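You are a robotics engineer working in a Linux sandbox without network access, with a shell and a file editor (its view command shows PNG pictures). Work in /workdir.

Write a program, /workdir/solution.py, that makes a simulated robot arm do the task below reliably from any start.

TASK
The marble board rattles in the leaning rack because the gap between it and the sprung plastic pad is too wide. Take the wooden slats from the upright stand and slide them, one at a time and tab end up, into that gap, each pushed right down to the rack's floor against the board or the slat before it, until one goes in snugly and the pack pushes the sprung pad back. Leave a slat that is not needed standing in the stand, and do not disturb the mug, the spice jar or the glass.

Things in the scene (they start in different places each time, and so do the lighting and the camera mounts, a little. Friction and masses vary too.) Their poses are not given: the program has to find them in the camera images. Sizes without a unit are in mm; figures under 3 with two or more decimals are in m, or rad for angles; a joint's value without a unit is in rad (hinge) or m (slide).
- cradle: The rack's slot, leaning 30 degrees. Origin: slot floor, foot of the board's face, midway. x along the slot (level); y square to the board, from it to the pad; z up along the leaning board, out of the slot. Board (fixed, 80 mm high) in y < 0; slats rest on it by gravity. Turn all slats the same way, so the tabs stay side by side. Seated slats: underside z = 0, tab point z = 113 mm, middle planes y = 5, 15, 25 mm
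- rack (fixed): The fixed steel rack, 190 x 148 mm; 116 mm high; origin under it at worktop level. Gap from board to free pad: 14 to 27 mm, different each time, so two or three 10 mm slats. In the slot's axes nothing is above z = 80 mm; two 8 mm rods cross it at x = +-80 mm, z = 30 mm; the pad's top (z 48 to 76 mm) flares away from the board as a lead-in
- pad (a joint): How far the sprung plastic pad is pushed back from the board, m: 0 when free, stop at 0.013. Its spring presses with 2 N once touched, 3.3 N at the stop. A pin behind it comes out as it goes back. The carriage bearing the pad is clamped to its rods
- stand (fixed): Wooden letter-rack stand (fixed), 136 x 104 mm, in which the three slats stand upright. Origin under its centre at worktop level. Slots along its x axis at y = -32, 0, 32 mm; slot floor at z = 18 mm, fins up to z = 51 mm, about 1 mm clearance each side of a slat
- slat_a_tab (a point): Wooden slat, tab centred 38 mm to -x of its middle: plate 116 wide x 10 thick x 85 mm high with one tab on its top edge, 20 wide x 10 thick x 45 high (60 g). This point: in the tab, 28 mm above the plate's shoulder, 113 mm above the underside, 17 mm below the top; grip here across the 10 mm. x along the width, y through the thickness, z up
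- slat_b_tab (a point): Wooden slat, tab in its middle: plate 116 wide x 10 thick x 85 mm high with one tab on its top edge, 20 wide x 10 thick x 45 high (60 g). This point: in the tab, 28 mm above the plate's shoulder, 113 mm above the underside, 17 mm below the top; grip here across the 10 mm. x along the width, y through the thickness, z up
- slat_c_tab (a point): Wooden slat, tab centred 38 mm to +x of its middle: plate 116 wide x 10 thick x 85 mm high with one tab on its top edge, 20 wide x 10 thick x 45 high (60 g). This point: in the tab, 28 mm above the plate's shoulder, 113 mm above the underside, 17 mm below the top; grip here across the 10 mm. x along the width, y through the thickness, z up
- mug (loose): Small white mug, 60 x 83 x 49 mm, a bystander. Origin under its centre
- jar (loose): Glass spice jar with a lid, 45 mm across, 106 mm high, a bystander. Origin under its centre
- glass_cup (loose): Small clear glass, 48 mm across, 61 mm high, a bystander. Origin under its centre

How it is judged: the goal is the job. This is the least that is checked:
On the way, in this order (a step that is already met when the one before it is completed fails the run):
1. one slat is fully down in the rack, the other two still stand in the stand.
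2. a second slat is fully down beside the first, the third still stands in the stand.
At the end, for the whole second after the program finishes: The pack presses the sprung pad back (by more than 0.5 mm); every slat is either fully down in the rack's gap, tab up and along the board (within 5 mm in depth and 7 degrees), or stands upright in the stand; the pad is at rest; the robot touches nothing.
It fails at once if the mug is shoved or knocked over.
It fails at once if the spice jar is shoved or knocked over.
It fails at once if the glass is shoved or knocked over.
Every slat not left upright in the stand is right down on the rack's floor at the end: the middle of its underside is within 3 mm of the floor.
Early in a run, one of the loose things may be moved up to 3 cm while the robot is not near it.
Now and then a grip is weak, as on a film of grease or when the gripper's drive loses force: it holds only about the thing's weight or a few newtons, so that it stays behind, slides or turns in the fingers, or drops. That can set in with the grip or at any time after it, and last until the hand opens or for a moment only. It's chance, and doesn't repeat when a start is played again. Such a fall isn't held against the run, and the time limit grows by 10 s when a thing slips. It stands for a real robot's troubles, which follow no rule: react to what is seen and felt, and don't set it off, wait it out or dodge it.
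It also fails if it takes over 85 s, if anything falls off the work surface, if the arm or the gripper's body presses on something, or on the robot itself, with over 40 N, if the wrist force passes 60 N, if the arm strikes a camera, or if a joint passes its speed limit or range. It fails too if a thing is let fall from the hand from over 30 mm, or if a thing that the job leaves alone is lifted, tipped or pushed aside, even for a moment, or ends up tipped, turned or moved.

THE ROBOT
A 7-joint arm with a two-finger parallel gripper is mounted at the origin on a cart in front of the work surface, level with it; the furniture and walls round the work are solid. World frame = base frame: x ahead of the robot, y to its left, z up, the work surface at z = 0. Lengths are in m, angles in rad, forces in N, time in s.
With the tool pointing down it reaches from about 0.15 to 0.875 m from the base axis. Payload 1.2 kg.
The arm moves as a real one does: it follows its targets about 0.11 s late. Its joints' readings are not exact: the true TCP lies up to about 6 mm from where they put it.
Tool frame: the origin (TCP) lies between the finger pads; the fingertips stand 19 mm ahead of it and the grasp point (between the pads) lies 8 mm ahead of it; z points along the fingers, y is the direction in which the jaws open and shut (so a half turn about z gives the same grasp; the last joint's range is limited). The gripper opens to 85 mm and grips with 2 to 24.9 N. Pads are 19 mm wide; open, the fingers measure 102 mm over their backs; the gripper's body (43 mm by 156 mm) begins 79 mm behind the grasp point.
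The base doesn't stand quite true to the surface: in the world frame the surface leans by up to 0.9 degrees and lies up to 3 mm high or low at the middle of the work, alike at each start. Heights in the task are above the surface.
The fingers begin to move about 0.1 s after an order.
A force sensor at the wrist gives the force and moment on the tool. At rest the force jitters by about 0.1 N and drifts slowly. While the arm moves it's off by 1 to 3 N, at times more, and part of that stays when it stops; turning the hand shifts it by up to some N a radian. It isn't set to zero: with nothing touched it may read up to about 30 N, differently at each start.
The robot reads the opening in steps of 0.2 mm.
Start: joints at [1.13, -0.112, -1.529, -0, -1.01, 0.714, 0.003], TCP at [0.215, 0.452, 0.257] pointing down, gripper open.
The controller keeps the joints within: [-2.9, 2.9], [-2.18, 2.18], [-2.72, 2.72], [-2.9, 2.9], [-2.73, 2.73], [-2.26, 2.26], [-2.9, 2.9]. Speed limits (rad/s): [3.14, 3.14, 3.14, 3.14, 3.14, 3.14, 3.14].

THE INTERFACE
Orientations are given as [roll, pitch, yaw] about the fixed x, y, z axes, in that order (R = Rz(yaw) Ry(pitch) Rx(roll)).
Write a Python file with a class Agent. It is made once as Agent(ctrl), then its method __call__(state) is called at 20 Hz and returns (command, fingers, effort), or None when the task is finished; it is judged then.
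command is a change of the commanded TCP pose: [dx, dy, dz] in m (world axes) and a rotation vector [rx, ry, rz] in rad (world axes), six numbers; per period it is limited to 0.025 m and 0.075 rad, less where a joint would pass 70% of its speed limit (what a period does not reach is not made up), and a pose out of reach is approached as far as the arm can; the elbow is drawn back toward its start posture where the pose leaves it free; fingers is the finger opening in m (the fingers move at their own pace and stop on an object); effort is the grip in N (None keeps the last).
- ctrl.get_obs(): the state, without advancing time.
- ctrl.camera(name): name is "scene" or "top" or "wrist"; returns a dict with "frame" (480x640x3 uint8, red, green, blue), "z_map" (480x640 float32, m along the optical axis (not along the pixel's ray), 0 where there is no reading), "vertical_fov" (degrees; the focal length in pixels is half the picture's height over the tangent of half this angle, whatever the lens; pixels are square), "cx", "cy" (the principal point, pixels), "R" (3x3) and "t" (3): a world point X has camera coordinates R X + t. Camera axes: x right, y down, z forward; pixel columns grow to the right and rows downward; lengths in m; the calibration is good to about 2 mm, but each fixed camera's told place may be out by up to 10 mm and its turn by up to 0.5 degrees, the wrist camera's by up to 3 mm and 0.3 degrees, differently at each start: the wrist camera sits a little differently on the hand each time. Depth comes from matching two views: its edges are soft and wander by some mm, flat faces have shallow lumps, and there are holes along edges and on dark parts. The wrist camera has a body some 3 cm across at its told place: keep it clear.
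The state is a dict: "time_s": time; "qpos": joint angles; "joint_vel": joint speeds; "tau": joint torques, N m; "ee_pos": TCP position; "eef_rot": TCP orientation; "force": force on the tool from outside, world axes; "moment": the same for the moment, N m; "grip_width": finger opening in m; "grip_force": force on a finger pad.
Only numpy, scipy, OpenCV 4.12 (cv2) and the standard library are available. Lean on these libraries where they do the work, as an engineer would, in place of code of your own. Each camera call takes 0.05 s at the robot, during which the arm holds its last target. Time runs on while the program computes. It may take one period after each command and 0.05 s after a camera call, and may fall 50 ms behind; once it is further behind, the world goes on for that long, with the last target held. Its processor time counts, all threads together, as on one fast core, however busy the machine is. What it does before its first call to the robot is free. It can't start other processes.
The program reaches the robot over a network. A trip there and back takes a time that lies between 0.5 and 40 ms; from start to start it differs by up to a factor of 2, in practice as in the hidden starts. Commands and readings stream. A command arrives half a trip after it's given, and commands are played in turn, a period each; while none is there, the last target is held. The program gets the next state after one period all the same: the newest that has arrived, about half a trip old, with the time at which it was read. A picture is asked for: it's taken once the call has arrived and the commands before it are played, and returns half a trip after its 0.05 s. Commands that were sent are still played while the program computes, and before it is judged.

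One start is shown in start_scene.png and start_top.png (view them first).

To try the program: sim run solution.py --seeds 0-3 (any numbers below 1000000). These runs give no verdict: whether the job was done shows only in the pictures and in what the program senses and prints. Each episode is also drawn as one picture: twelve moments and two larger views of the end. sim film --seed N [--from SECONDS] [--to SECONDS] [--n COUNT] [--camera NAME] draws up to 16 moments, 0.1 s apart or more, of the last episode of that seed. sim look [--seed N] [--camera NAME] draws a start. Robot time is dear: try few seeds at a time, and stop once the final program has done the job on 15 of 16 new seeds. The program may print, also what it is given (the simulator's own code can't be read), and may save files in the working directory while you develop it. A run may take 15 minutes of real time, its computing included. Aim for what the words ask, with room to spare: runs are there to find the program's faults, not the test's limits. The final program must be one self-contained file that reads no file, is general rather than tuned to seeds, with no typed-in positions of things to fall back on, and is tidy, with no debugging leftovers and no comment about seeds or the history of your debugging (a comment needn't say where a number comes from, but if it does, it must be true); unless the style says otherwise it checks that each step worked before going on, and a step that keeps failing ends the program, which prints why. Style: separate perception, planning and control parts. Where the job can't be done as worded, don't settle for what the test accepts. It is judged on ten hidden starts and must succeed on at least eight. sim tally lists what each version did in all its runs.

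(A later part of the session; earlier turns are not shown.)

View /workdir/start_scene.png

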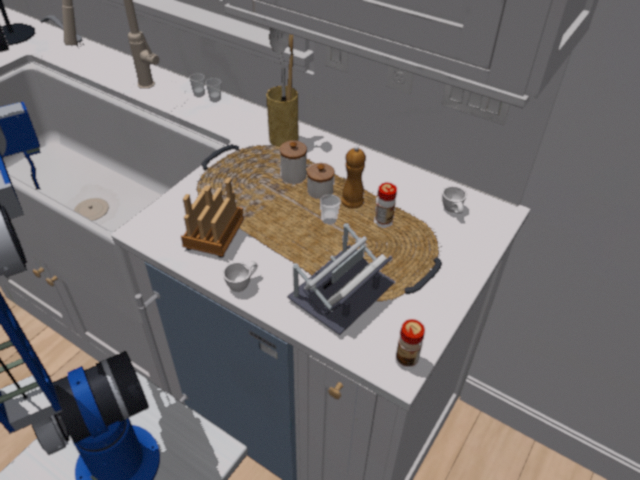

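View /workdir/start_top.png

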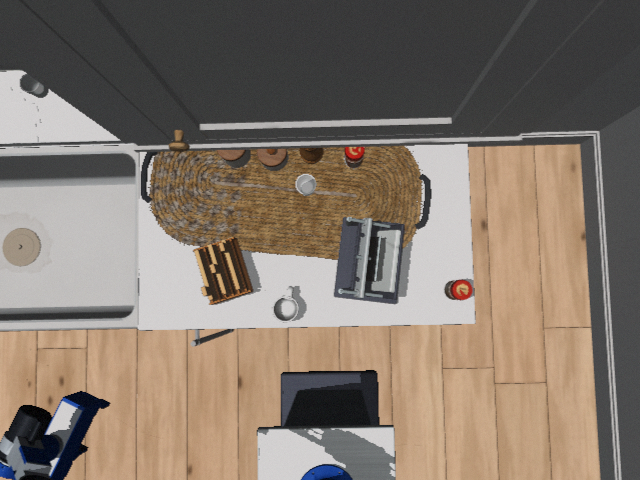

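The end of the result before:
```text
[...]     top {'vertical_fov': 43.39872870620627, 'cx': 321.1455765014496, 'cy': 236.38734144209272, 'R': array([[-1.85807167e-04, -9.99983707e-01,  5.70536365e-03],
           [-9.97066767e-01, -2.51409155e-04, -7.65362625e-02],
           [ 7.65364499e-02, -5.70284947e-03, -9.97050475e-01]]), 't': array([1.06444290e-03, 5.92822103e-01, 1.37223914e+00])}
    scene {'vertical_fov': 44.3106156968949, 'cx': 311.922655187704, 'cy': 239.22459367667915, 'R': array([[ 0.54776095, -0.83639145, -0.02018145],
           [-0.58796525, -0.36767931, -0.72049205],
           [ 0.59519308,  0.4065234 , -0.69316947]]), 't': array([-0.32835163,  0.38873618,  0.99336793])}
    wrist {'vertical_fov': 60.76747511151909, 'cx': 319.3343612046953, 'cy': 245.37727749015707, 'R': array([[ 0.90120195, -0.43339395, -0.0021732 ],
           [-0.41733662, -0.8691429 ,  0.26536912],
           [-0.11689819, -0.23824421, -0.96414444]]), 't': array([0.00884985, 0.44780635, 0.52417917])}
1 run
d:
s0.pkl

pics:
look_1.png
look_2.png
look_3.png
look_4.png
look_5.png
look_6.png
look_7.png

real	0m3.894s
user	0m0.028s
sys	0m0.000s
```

```bash
cd /workdir; cat > u.py <<'E'
import numpy as np, pickle, cv2
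from scipy.spatial.transform import Rotation as Rot
np.set_printoptions(precision=4,suppress=True,linewidth=170)
def cloud(c):
    z=c['z_map'];f=240/np.tan(np.radians(c['vertical_fov'])/2)
    v,u=np.mgrid[:480,:640]
    P=np.stack([(u-c['cx'])/f*z,(v-c['cy'])/f*z,z],-1)
    return (P-c['t'])@c['R'], z>0
def hmap(c,lo=-.01,hi=.15):
    P,m=cloud(c)
    h=cv2.applyColorMap(np.clip((P[...,2]-lo)/(hi-lo)*255,0,255).astype('u1'),cv2.COLORMAP_TURBO);h[~m]=0
    return h
E
python3 -c "
from u import *
d=pickle.load(open('d/s0.pkl','rb'))
o=d['obs'];R=Rot.from_euler('xyz',o['eef_rot']).as_matrix();c=d['wrist']
print(R);print(R.T@(-c['R'].T@c['t']-o['ee_pos']),R.T@c['R'].T)
for n in ('top','scene'):c=d[n];print(-c['R'].T@c['t'])
a=[np.hstack([d[n]['frame'][...,::-1],hmap(d[n])]) for n in ('top','scene')]
a[0]=cv2.resize(np.hstack([a[0][120:360,160:480],a[0][120:360,800:1120]]),None,fx=2,fy=2,interpolation=0)
cv2.imwrite('m.png',np.vstack(a))
P,m=cloud(d['scene'])
for uv in [(510,100),(240,15),(400,60),(580,30),(530,215),(410,400),(120,235),(450,170)]:print(uv,P[uv[1],uv[0]])
P,m=cloud(d['top'])
for uv in [(320,130),(320,110),(320,60),(320,20),(220,270),(370,260)]:print(uv,P[uv[1],uv[0]])
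"
```

View /workdir/m.png

```text
[[-0.4319 -0.9019 -0.0054]
 [-0.9019  0.4319 -0.0049]
 [ 0.0067  0.0027 -1.    ]]
[-0.0713  0.0064 -0.1318] [[ 0.0016  0.9659  0.2589]
 [-1.      0.0017 -0.0001]
 [-0.0005 -0.2589  0.9659]]
[0.4861 0.009  1.4136]
[-0.1828 -0.5355  0.962 ]
(510, 100) [ 0.9848 -0.2656  0.2883]
(240, 15) [0.6979 0.2239 0.4741]
(400, 60) [ 0.6954 -0.1319  0.4724]
(580, 30) [ 1.0344 -0.3545  0.4458]
(530, 215) [ 1.0331 -0.3696 -0.0306]
(410, 400) [ 0.3831 -0.3558  0.0011]
(120, 235) [0.4084 0.4215 0.0051]
(450, 170) [ 1.019  -0.1507  0.0321]
(320, 130) [0.709  0.0057 0.5447]
(320, 110) [0.7211 0.006  0.6058]
(320, 60) [0.7165 0.0067 0.8033]
(320, 20) [0.7168 0.0071 0.8984]
(220, 270) [0.5135 0.2205 0.105 ]
(370, 260) [ 0.5358 -0.1059  0.0883]
```

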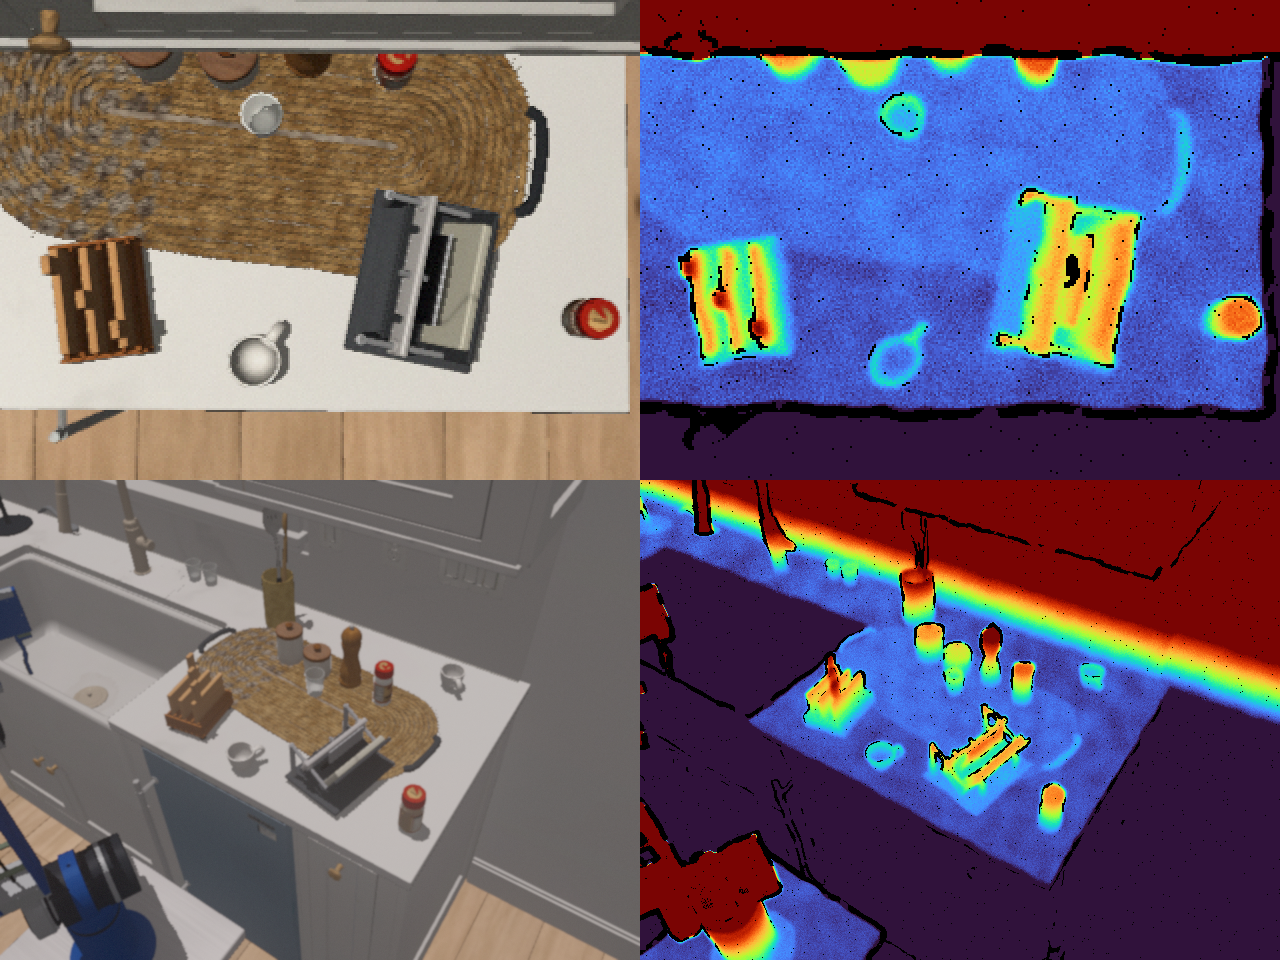

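```bash
cd /workdir; cat > p1.py <<'E'
import numpy as np, pickle, time, os
from scipy.spatial.transform import Rotation as Rot
def RR(yaw,lean=0,pitch=0):
    return Rot.from_euler('z',yaw,degrees=True)*Rot.from_euler('x',lean,degrees=True)*Rot.from_euler('y',pitch,degrees=True)*Rot.from_matrix(np.diag([-1.,1,-1]))
class Agent:
    def __init__(s, ctrl):
        s.c=ctrl; s.st=ctrl.get_obs(); s.p=s.st['ee_pos'].copy(); s.R=Rot.from_euler('xyz',s.st['eef_rot']); s.g=s.run(); s.f=0.085; s.log=[]; s.sh=[]
    def __call__(s,st):
        s.st=st; s.log.append((st,s.p.copy(),s.R.as_rotvec()))
        try: return next(s.g)
        except StopIteration:
            pickle.dump((s.log,s.sh),open('/workdir/d/p1.pkl','wb')); return None
    def move(s,p,R,v=.25,w=.8,hold=12):
        p=np.array(p,float);p0=s.p.copy();R0=s.R;rv=(R*R0.inv()).as_rotvec()
        n=int(max(np.linalg.norm(p-p0)/v,np.linalg.norm(rv)/w,.3)*1.5*20)
        for i in range(1,n+1):
            u=i/n;u=u*u*(3-2*u);q=p0+u*(p-p0);Q=Rot.from_rotvec(rv*u)*R0
            c=np.r_[q-s.p,(Q*s.R.inv()).as_rotvec()];s.p=q;s.R=Q
            yield c,s.f,20
        for i in range(hold): yield np.zeros(6),s.f,20
        print(round(s.st['time_s'],2),np.round((s.st['ee_pos']-s.p)*1e3,1),np.round(np.degrees((Rot.from_euler('xyz',s.st['eef_rot'])*s.R.inv()).as_rotvec()),2),np.round(s.st['qpos'],2),np.round(s.st['force'],1))
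        c=s.c.camera('wrist');c['obs']=s.c.get_obs();s.sh.append(c)
    def run(s):
        yield from s.move([.48,.22,.26],RR(0))
        yield from s.move([.48,.22,.19],RR(0))
        s.f=.03
        yield from s.move([.48,.22,.19],RR(5))
        s.f=.085
        yield from s.move([.52,-.11,.26],RR(-10))
        yield from s.move([.50,-.11,.17],RR(-10))
        yield from s.move([.51,-.19,.22],RR(-10,30))
        yield from s.move([.51,-.165,.16],RR(-10,30))
        yield from s.move([.53,-.06,.20],RR(-10,-25))
        yield from s.move([.45,-.10,.20],RR(-10,0,-30))
        s.f=.01
        yield from s.move([.52,-.11,.26],RR(-10))
E
time sim run p1.py --seeds 0; python3 -c "
from u import *
log,sh=pickle.load(open('d/p1.pkl','rb'))
for k in range(0,10,2):
  cv2.imwrite('m%d.png'%k,np.vstack([np.hstack([c['frame'][...,::-1],hmap(c)]) for c in sh[k:k+2]]))
"
```

```text
seed 0: ran (18.73 s)
  peaks (forces smoothed over 0.04 s; joint_speed as a share of its limit): {'wrist_N': 1.53, 'joint_speed': 0.33}
  printed:
    2.7 [0.2 1.2 2.3] [-0.15 -0.38  0.12] [ 0.44 -0.04 -1.46 -0.01 -0.98  0.74  0.44] [  7.7  14.2 -24.5]
    3.8 [0.5 1.4 2.3] [-0.15 -0.4   0.16] [ 0.44 -0.03 -1.58 -0.01 -0.95  0.64  0.44] [  7.6  13.9 -24.1]
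    4.91 [0.2 1.5 2. ] [-0.13 -0.38  0.23] [ 0.44 -0.03 -1.58 -0.   -0.95  0.64  0.35] [  7.8  13.8 -24.3]
    7.56 [0.1 1.2 2.3] [-0.21 -0.35  0.14] [-0.2  -0.04 -1.46 -0.   -0.98  0.74 -0.03] [  8.   13.8 -24.2]
    8.77 [0.7 1.3 2.7] [-0.23 -0.44  0.16] [-0.21 -0.07 -1.65 -0.   -0.95  0.6  -0.04] [  8.   13.8 -24. ]
    10.37 [0.  1.3 2.3] [-0.25 -0.37 -0.04] [-0.68  0.14 -1.44  0.47 -0.99  0.82 -0.45] [  7.7  13.5 -23.8]
    11.47 [0.4 0.6 2.4] [-0.26 -0.42 -0.13] [-0.64  0.13 -1.56  0.47 -0.96  0.72 -0.47] [  7.4  13.7 -24.4]
    13.88 [-0.2 -1.   2.2] [-0.2  -0.25  0.02] [ 0.19  0.05 -1.55 -0.41 -0.97  0.72  0.34] [  7.7  14.  -24. ]
    15.78 [-0.1  0.9  2.2] [-0.3  -0.29  0.05] [-0.24 -0.67 -2.13  0.03 -0.95  0.2  -0.07] [  7.9  13.8 -23.9]
    17.38 [0.3 1.4 2.3] [-0.22 -0.4   0.17] [-0.2  -0.04 -1.46 -0.   -0.98  0.73 -0.03] [  7.9  13.6 -24.1]
seed 0 drawn, picture: /workdir/pics/film_2_0.png
1 run

real	0m21.599s
user	0m0.023s
sys	0m0.008s
```

View /workdir/pics/film_2_0.png

View /workdir/m0.png

View /workdir/m2.png

View /workdir/m4.png

View /workdir/m6.png

View /workdir/m8.png

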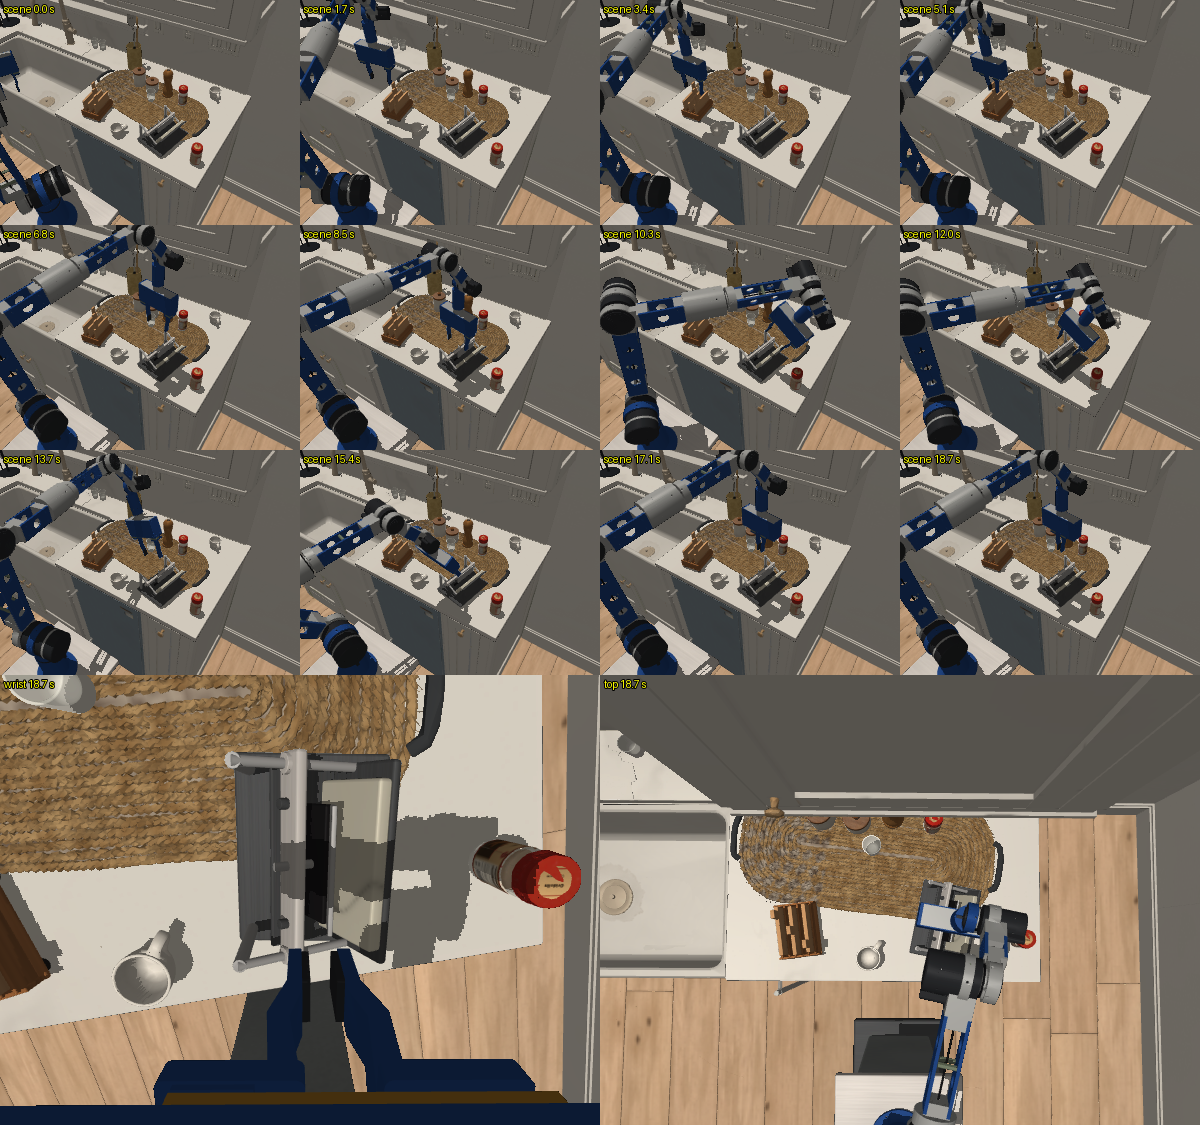

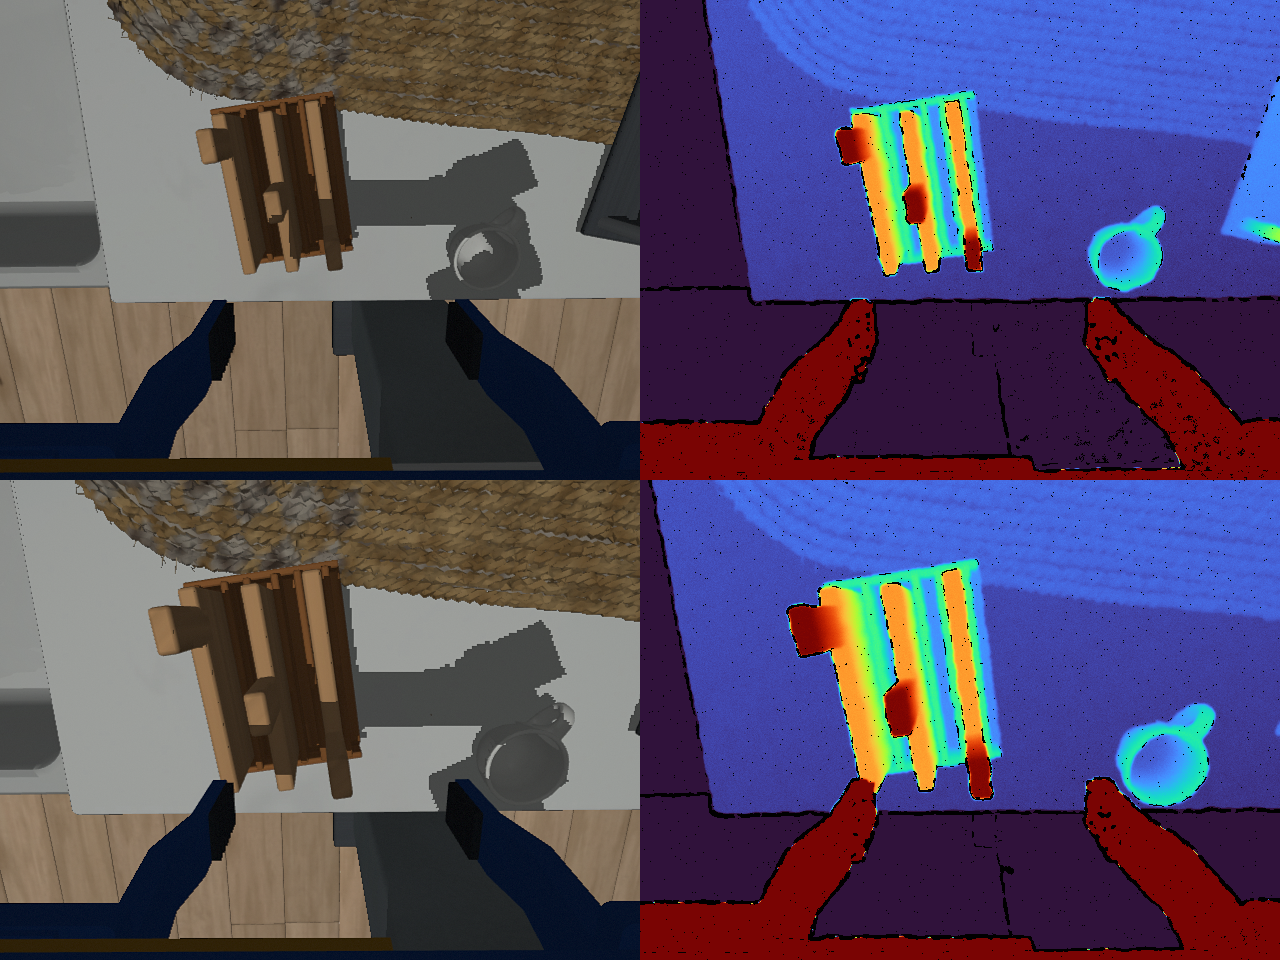

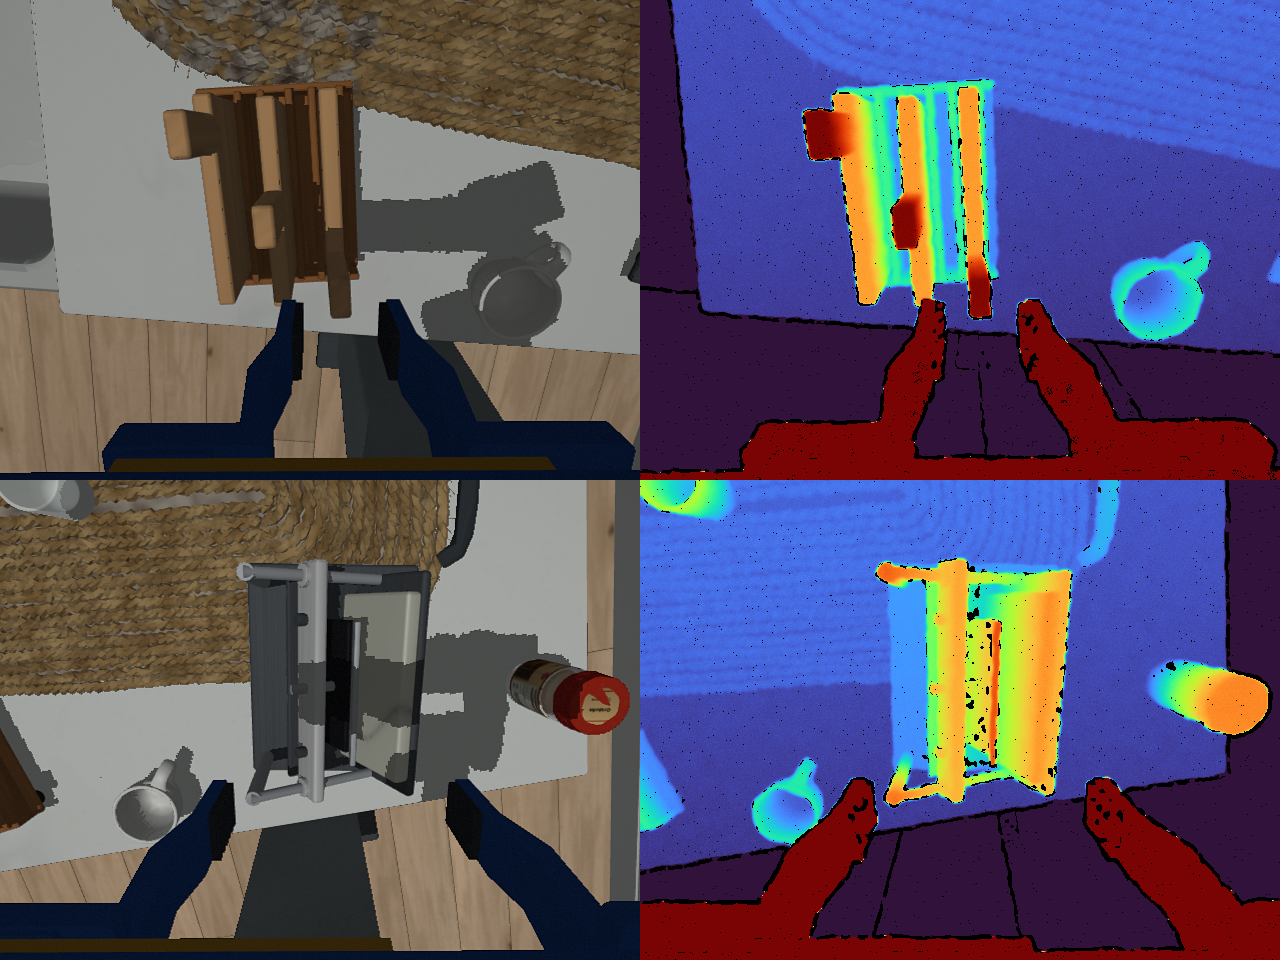

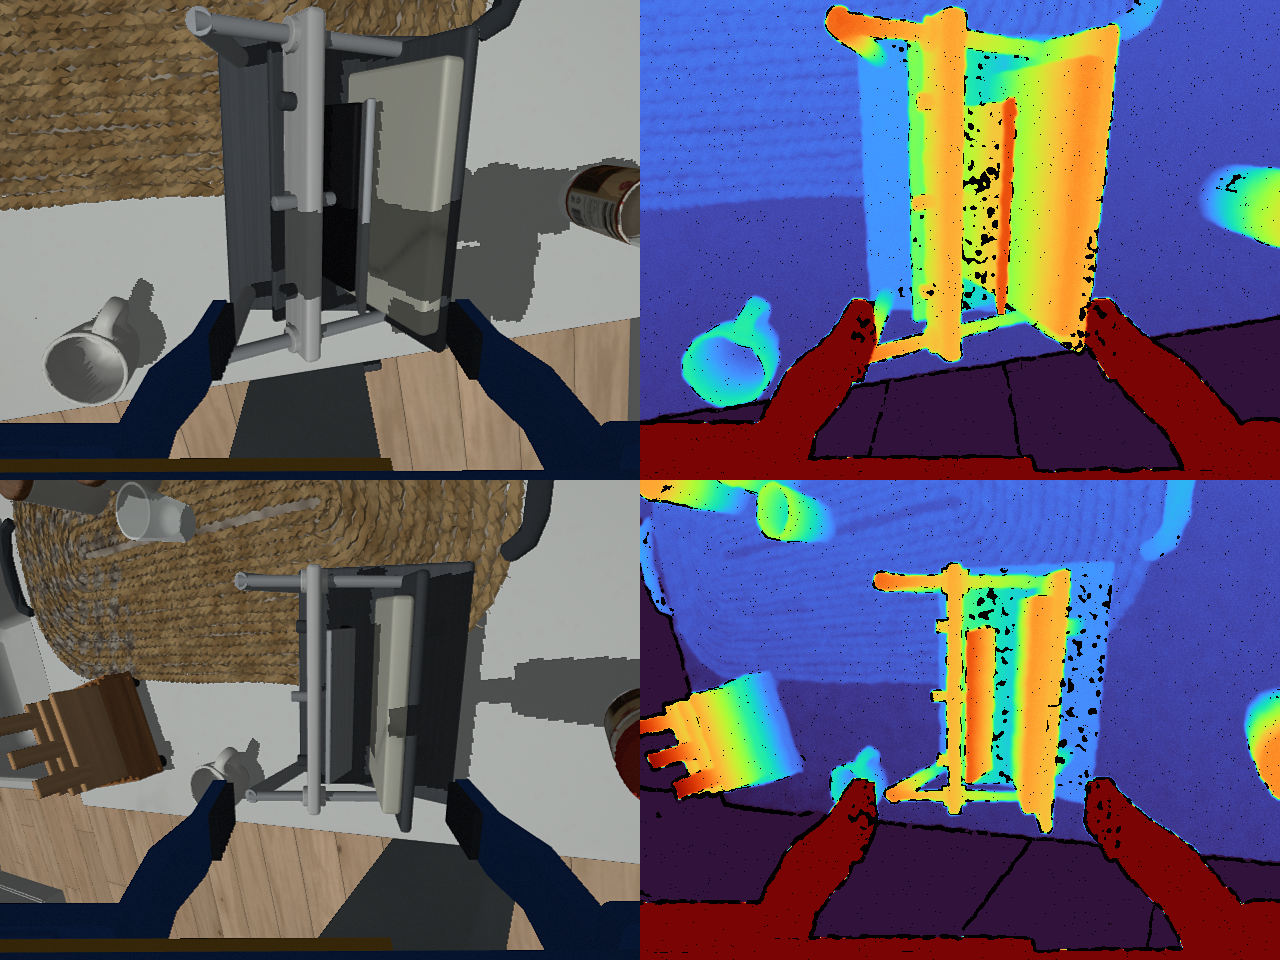

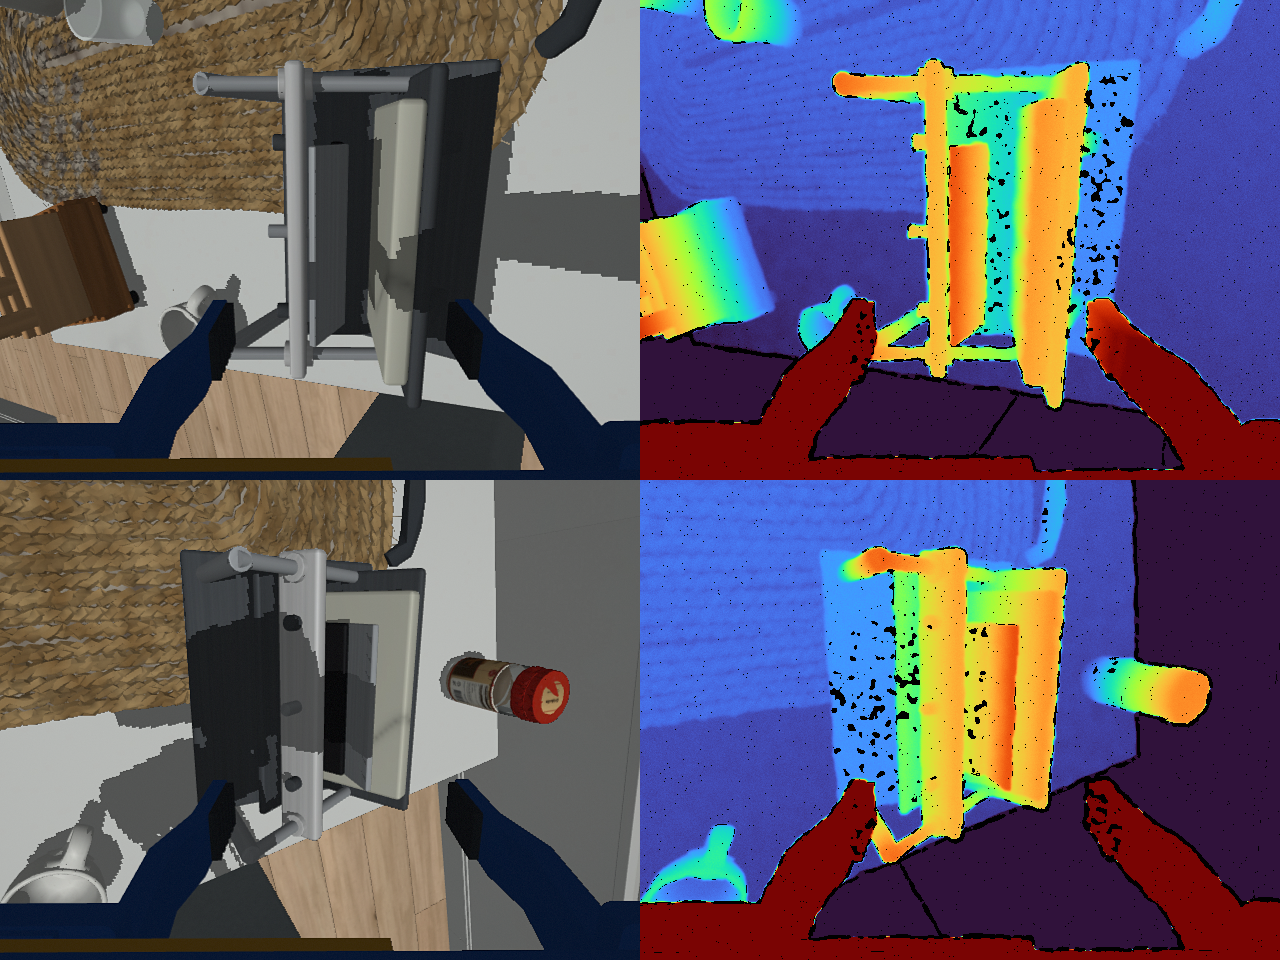

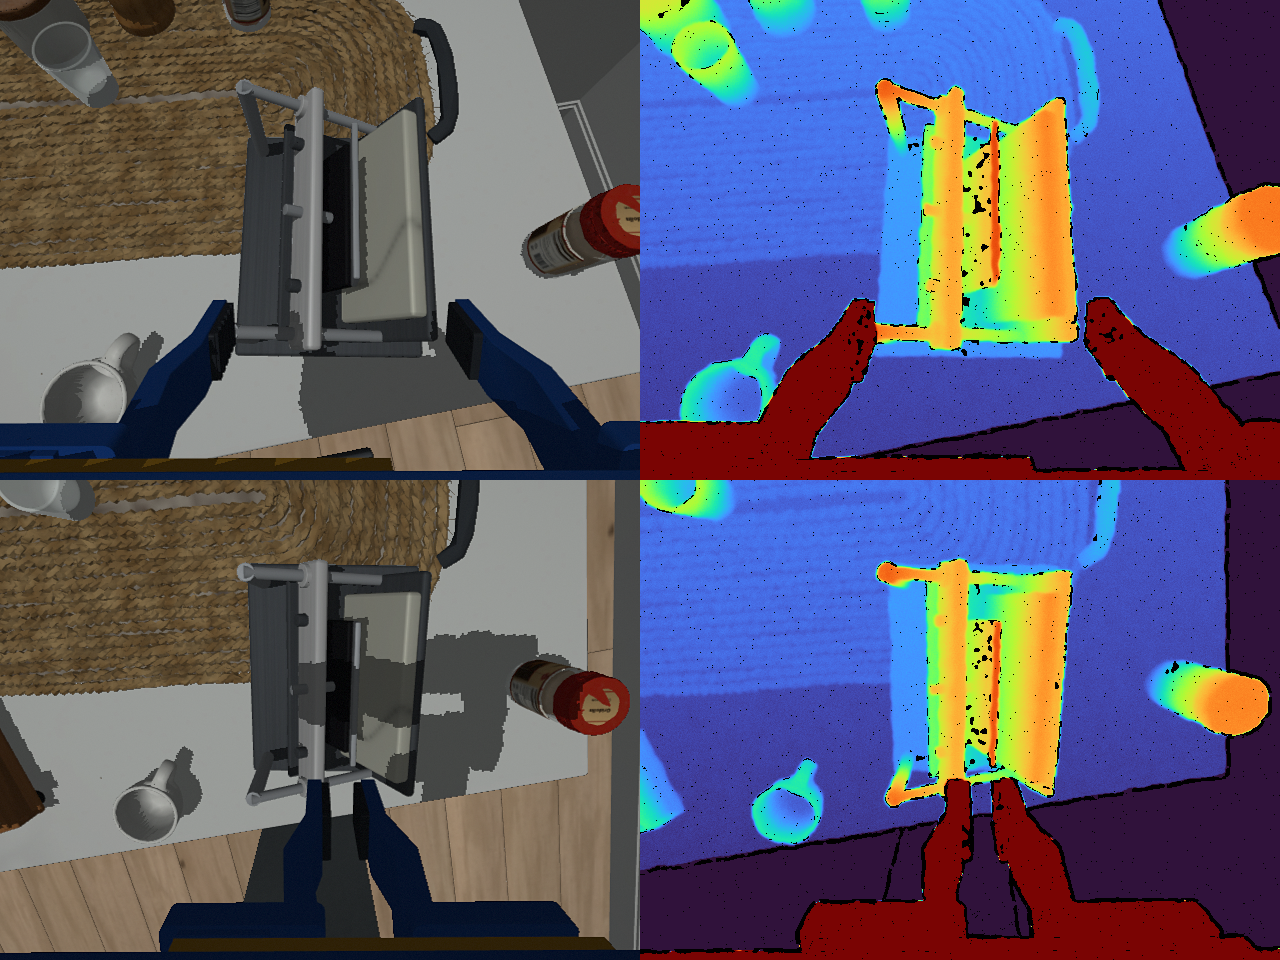

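```bash
cd /workdir; cat >> u.py <<'E'
def scat(sets,xr,yr,s=6,grid=10):
    W=int((xr[1]-xr[0])*s);H=int((yr[1]-yr[0])*s);im=np.full((H,W,3),255,'u1')
    for g in range(int(np.ceil(xr[0]/grid))*grid,int(xr[1]),grid):
        x=int((g-xr[0])*s);im[:,x]=215;cv2.putText(im,str(g),(x,H-4),0,.35,(0,0,0))
    for g in range(int(np.ceil(yr[0]/grid))*grid,int(yr[1]),grid):
        y=min(H-1,int((yr[1]-g)*s));im[y]=215;cv2.putText(im,str(g),(0,y),0,.35,(0,0,0))
    cols=[(255,0,0),(0,160,0),(0,0,255),(200,0,200),(0,160,200),(0,0,0),(160,160,0)]
    for i,p in enumerate(sets):
        x=((p[:,0]-xr[0])*s).astype(int);y=((yr[1]-p[:,1])*s).astype(int);k=(x>=0)&(x<W)&(y>=0)&(y<H)
        im[y[k],x[k]]=cols[i%7]
    return im
E
cat > a1.py <<'E'
from u import *
log,sh=pickle.load(open('d/p1.pkl','rb'))
for k in (3,4,5,6,7,8):
    P,m=cloud(sh[k]);P=P[m]
    R=(Rot.from_euler('z',-9,degrees=True)*Rot.from_euler('x',30,degrees=True)).as_matrix();o=np.array([.52,-.105,.03])
    if k==3:
        Q=(P-o)@R*1e3;q=Q[(abs(Q[:,0])<40)&(abs(Q[:,1])<30)&(Q[:,2]>45)&(Q[:,2]<60)]
        print(np.histogram(q[:,1],np.arange(-30,30,2)))
S=[]
for k in (3,4,5,6,7,8):
    P,m=cloud(sh[k]);P=P[m];S.append((P-o)@R*1e3)
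a=scat([q[abs(q[:,0])<35][:,1:] for q in S],(-70,110),(-60,110),6)
b=scat([q[(q[:,2]>20)&(q[:,2]<100)][:,:2] for q in S],(-110,110),(-60,110),6)
cv2.imwrite('m.png',np.hstack([a,b]))
E
python3 a1.py
```

View /workdir/m.png

```text
(array([  0,   0,   0,   0,   0,   0,   0,   0,  10, 834, 262,  33,  24,  19,  19,   6,   3,   1,   4,   3,   3,   4, 233, 603,  27,  18,  28,  33,  26]), array([-30, -28, -26, -24, -22, -20, -18, -16, -14, -12, -10,  -8,  -6,  -4,  -2,   0,   2,   4,   6,   8,  10,  12,  14,  16,  18,  20,  22,  24,  26,  28]))
```

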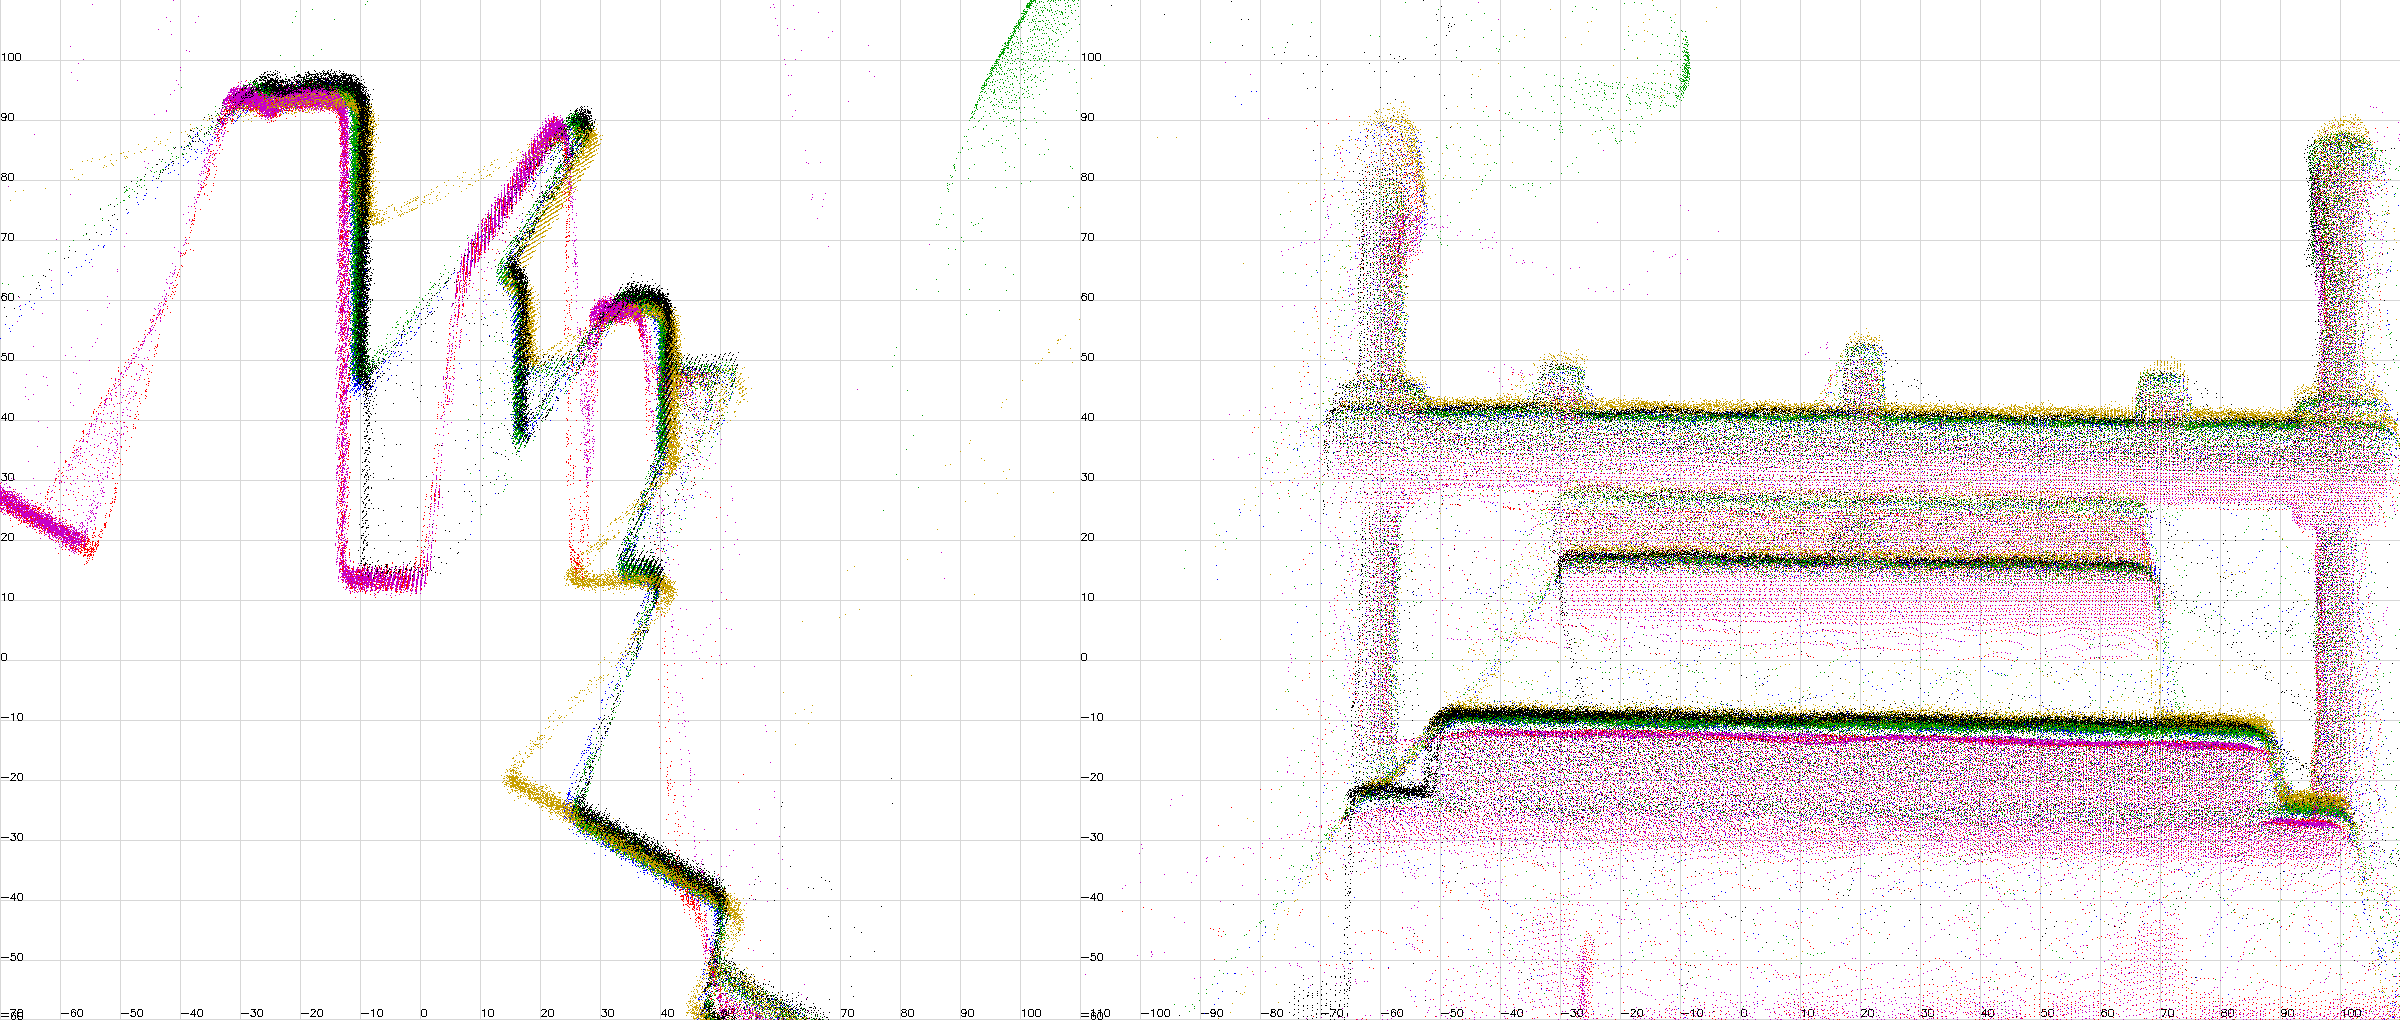

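```bash
cd /workdir; cat > a2.py <<'E'
from u import *
log,sh=pickle.load(open('d/p1.pkl','rb'))
S=[]
for k in (0,2,9):
    c=sh[k];o=c['obs'];R=Rot.from_euler('xyz',o['eef_rot']).as_matrix()
    print(R.T@(-c['R'].T@c['t']-o['ee_pos']),o['grip_width'])
    P,m=cloud(c);Q=(P[m]-o['ee_pos'])@R*1e3;S.append(Q[Q[:,2]<30])
a=scat([q[:,1:]*[1,-1] for q in S],(-80,80),(-30,100),6)
b=scat([q[:,[0,2]]*[1,-1] for q in S],(-50,50),(-30,100),6)
t=np.array([l[0]['time_s'] for l in log]);F=np.array([l[0]['force'] for l in log]);F-=F[0]
E=np.array([l[0]['ee_pos']-l[1] for l in log])*1e3
c=scat([np.c_[t*10,F[:,i]*10] for i in range(3)],(0,260),(-30,30),6)
c=cv2.erode(c,np.ones((2,2)))
cv2.imwrite('m.png',np.vstack([np.hstack([a,b]),c]))
print(np.c_[t,E][40:100:2])
E
python3 a2.py
```

View /workdir/m.png

```text
[-0.0713  0.0064 -0.1318] 0.08467200000000001
[-0.0713  0.0064 -0.1318] 0.030051
[-0.0713  0.0064 -0.1319] 0.010017
[[ 2.     -5.1841  3.7819  1.9192]
 [ 2.1    -1.986   1.8933  2.0533]
 [ 2.2    -0.2681  1.0116  2.1239]
 [ 2.3    -0.0105  1.1397  2.2284]
 [ 2.4     0.093   1.1936  2.2954]
 [ 2.5     0.1441  1.2225  2.3103]
 [ 2.6     0.1736  1.2381  2.315 ]
 [ 2.7     0.1887  1.2452  2.3043]
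 [ 2.85    0.3985  1.3627 11.1487]
 [ 2.95    2.5553  2.3525 24.4342]
 [ 3.05    2.0319  2.1173 27.1897]
 [ 3.15    1.549   1.9056 20.7291]
 [ 3.25    0.702   1.519   7.6682]
 [ 3.35    0.7991  1.5485  3.5428]
 [ 3.45    1.0507  1.662   3.2174]
 [ 3.55    0.8656  1.5752  2.89  ]
 [ 3.65    0.6677  1.4846  2.5862]
 [ 3.75    0.5287  1.4153  2.3597]
 [ 3.9083  0.4112  1.3569  2.169 ]
 [ 4.0083  0.3445  1.3948  2.1025]
 [ 4.1083  0.2972  1.3795  2.0308]
 [ 4.2083  0.2468  1.3562  1.9558]
 [ 4.3083  0.2089  1.3384  1.8962]
 [ 4.4083  0.2358  1.351   1.8677]
 [ 4.5083  0.2315  1.3472  1.8628]
 [ 4.6083  0.2203  1.3857  1.8675]
 [ 4.7083  0.1973  1.4403  1.8653]
 [ 4.8083  0.1826  1.4658  1.8641]
 [ 4.9083  0.1888  1.4877  2.0468]
 [ 5.0583 -0.1271  3.885   1.7946]]
```

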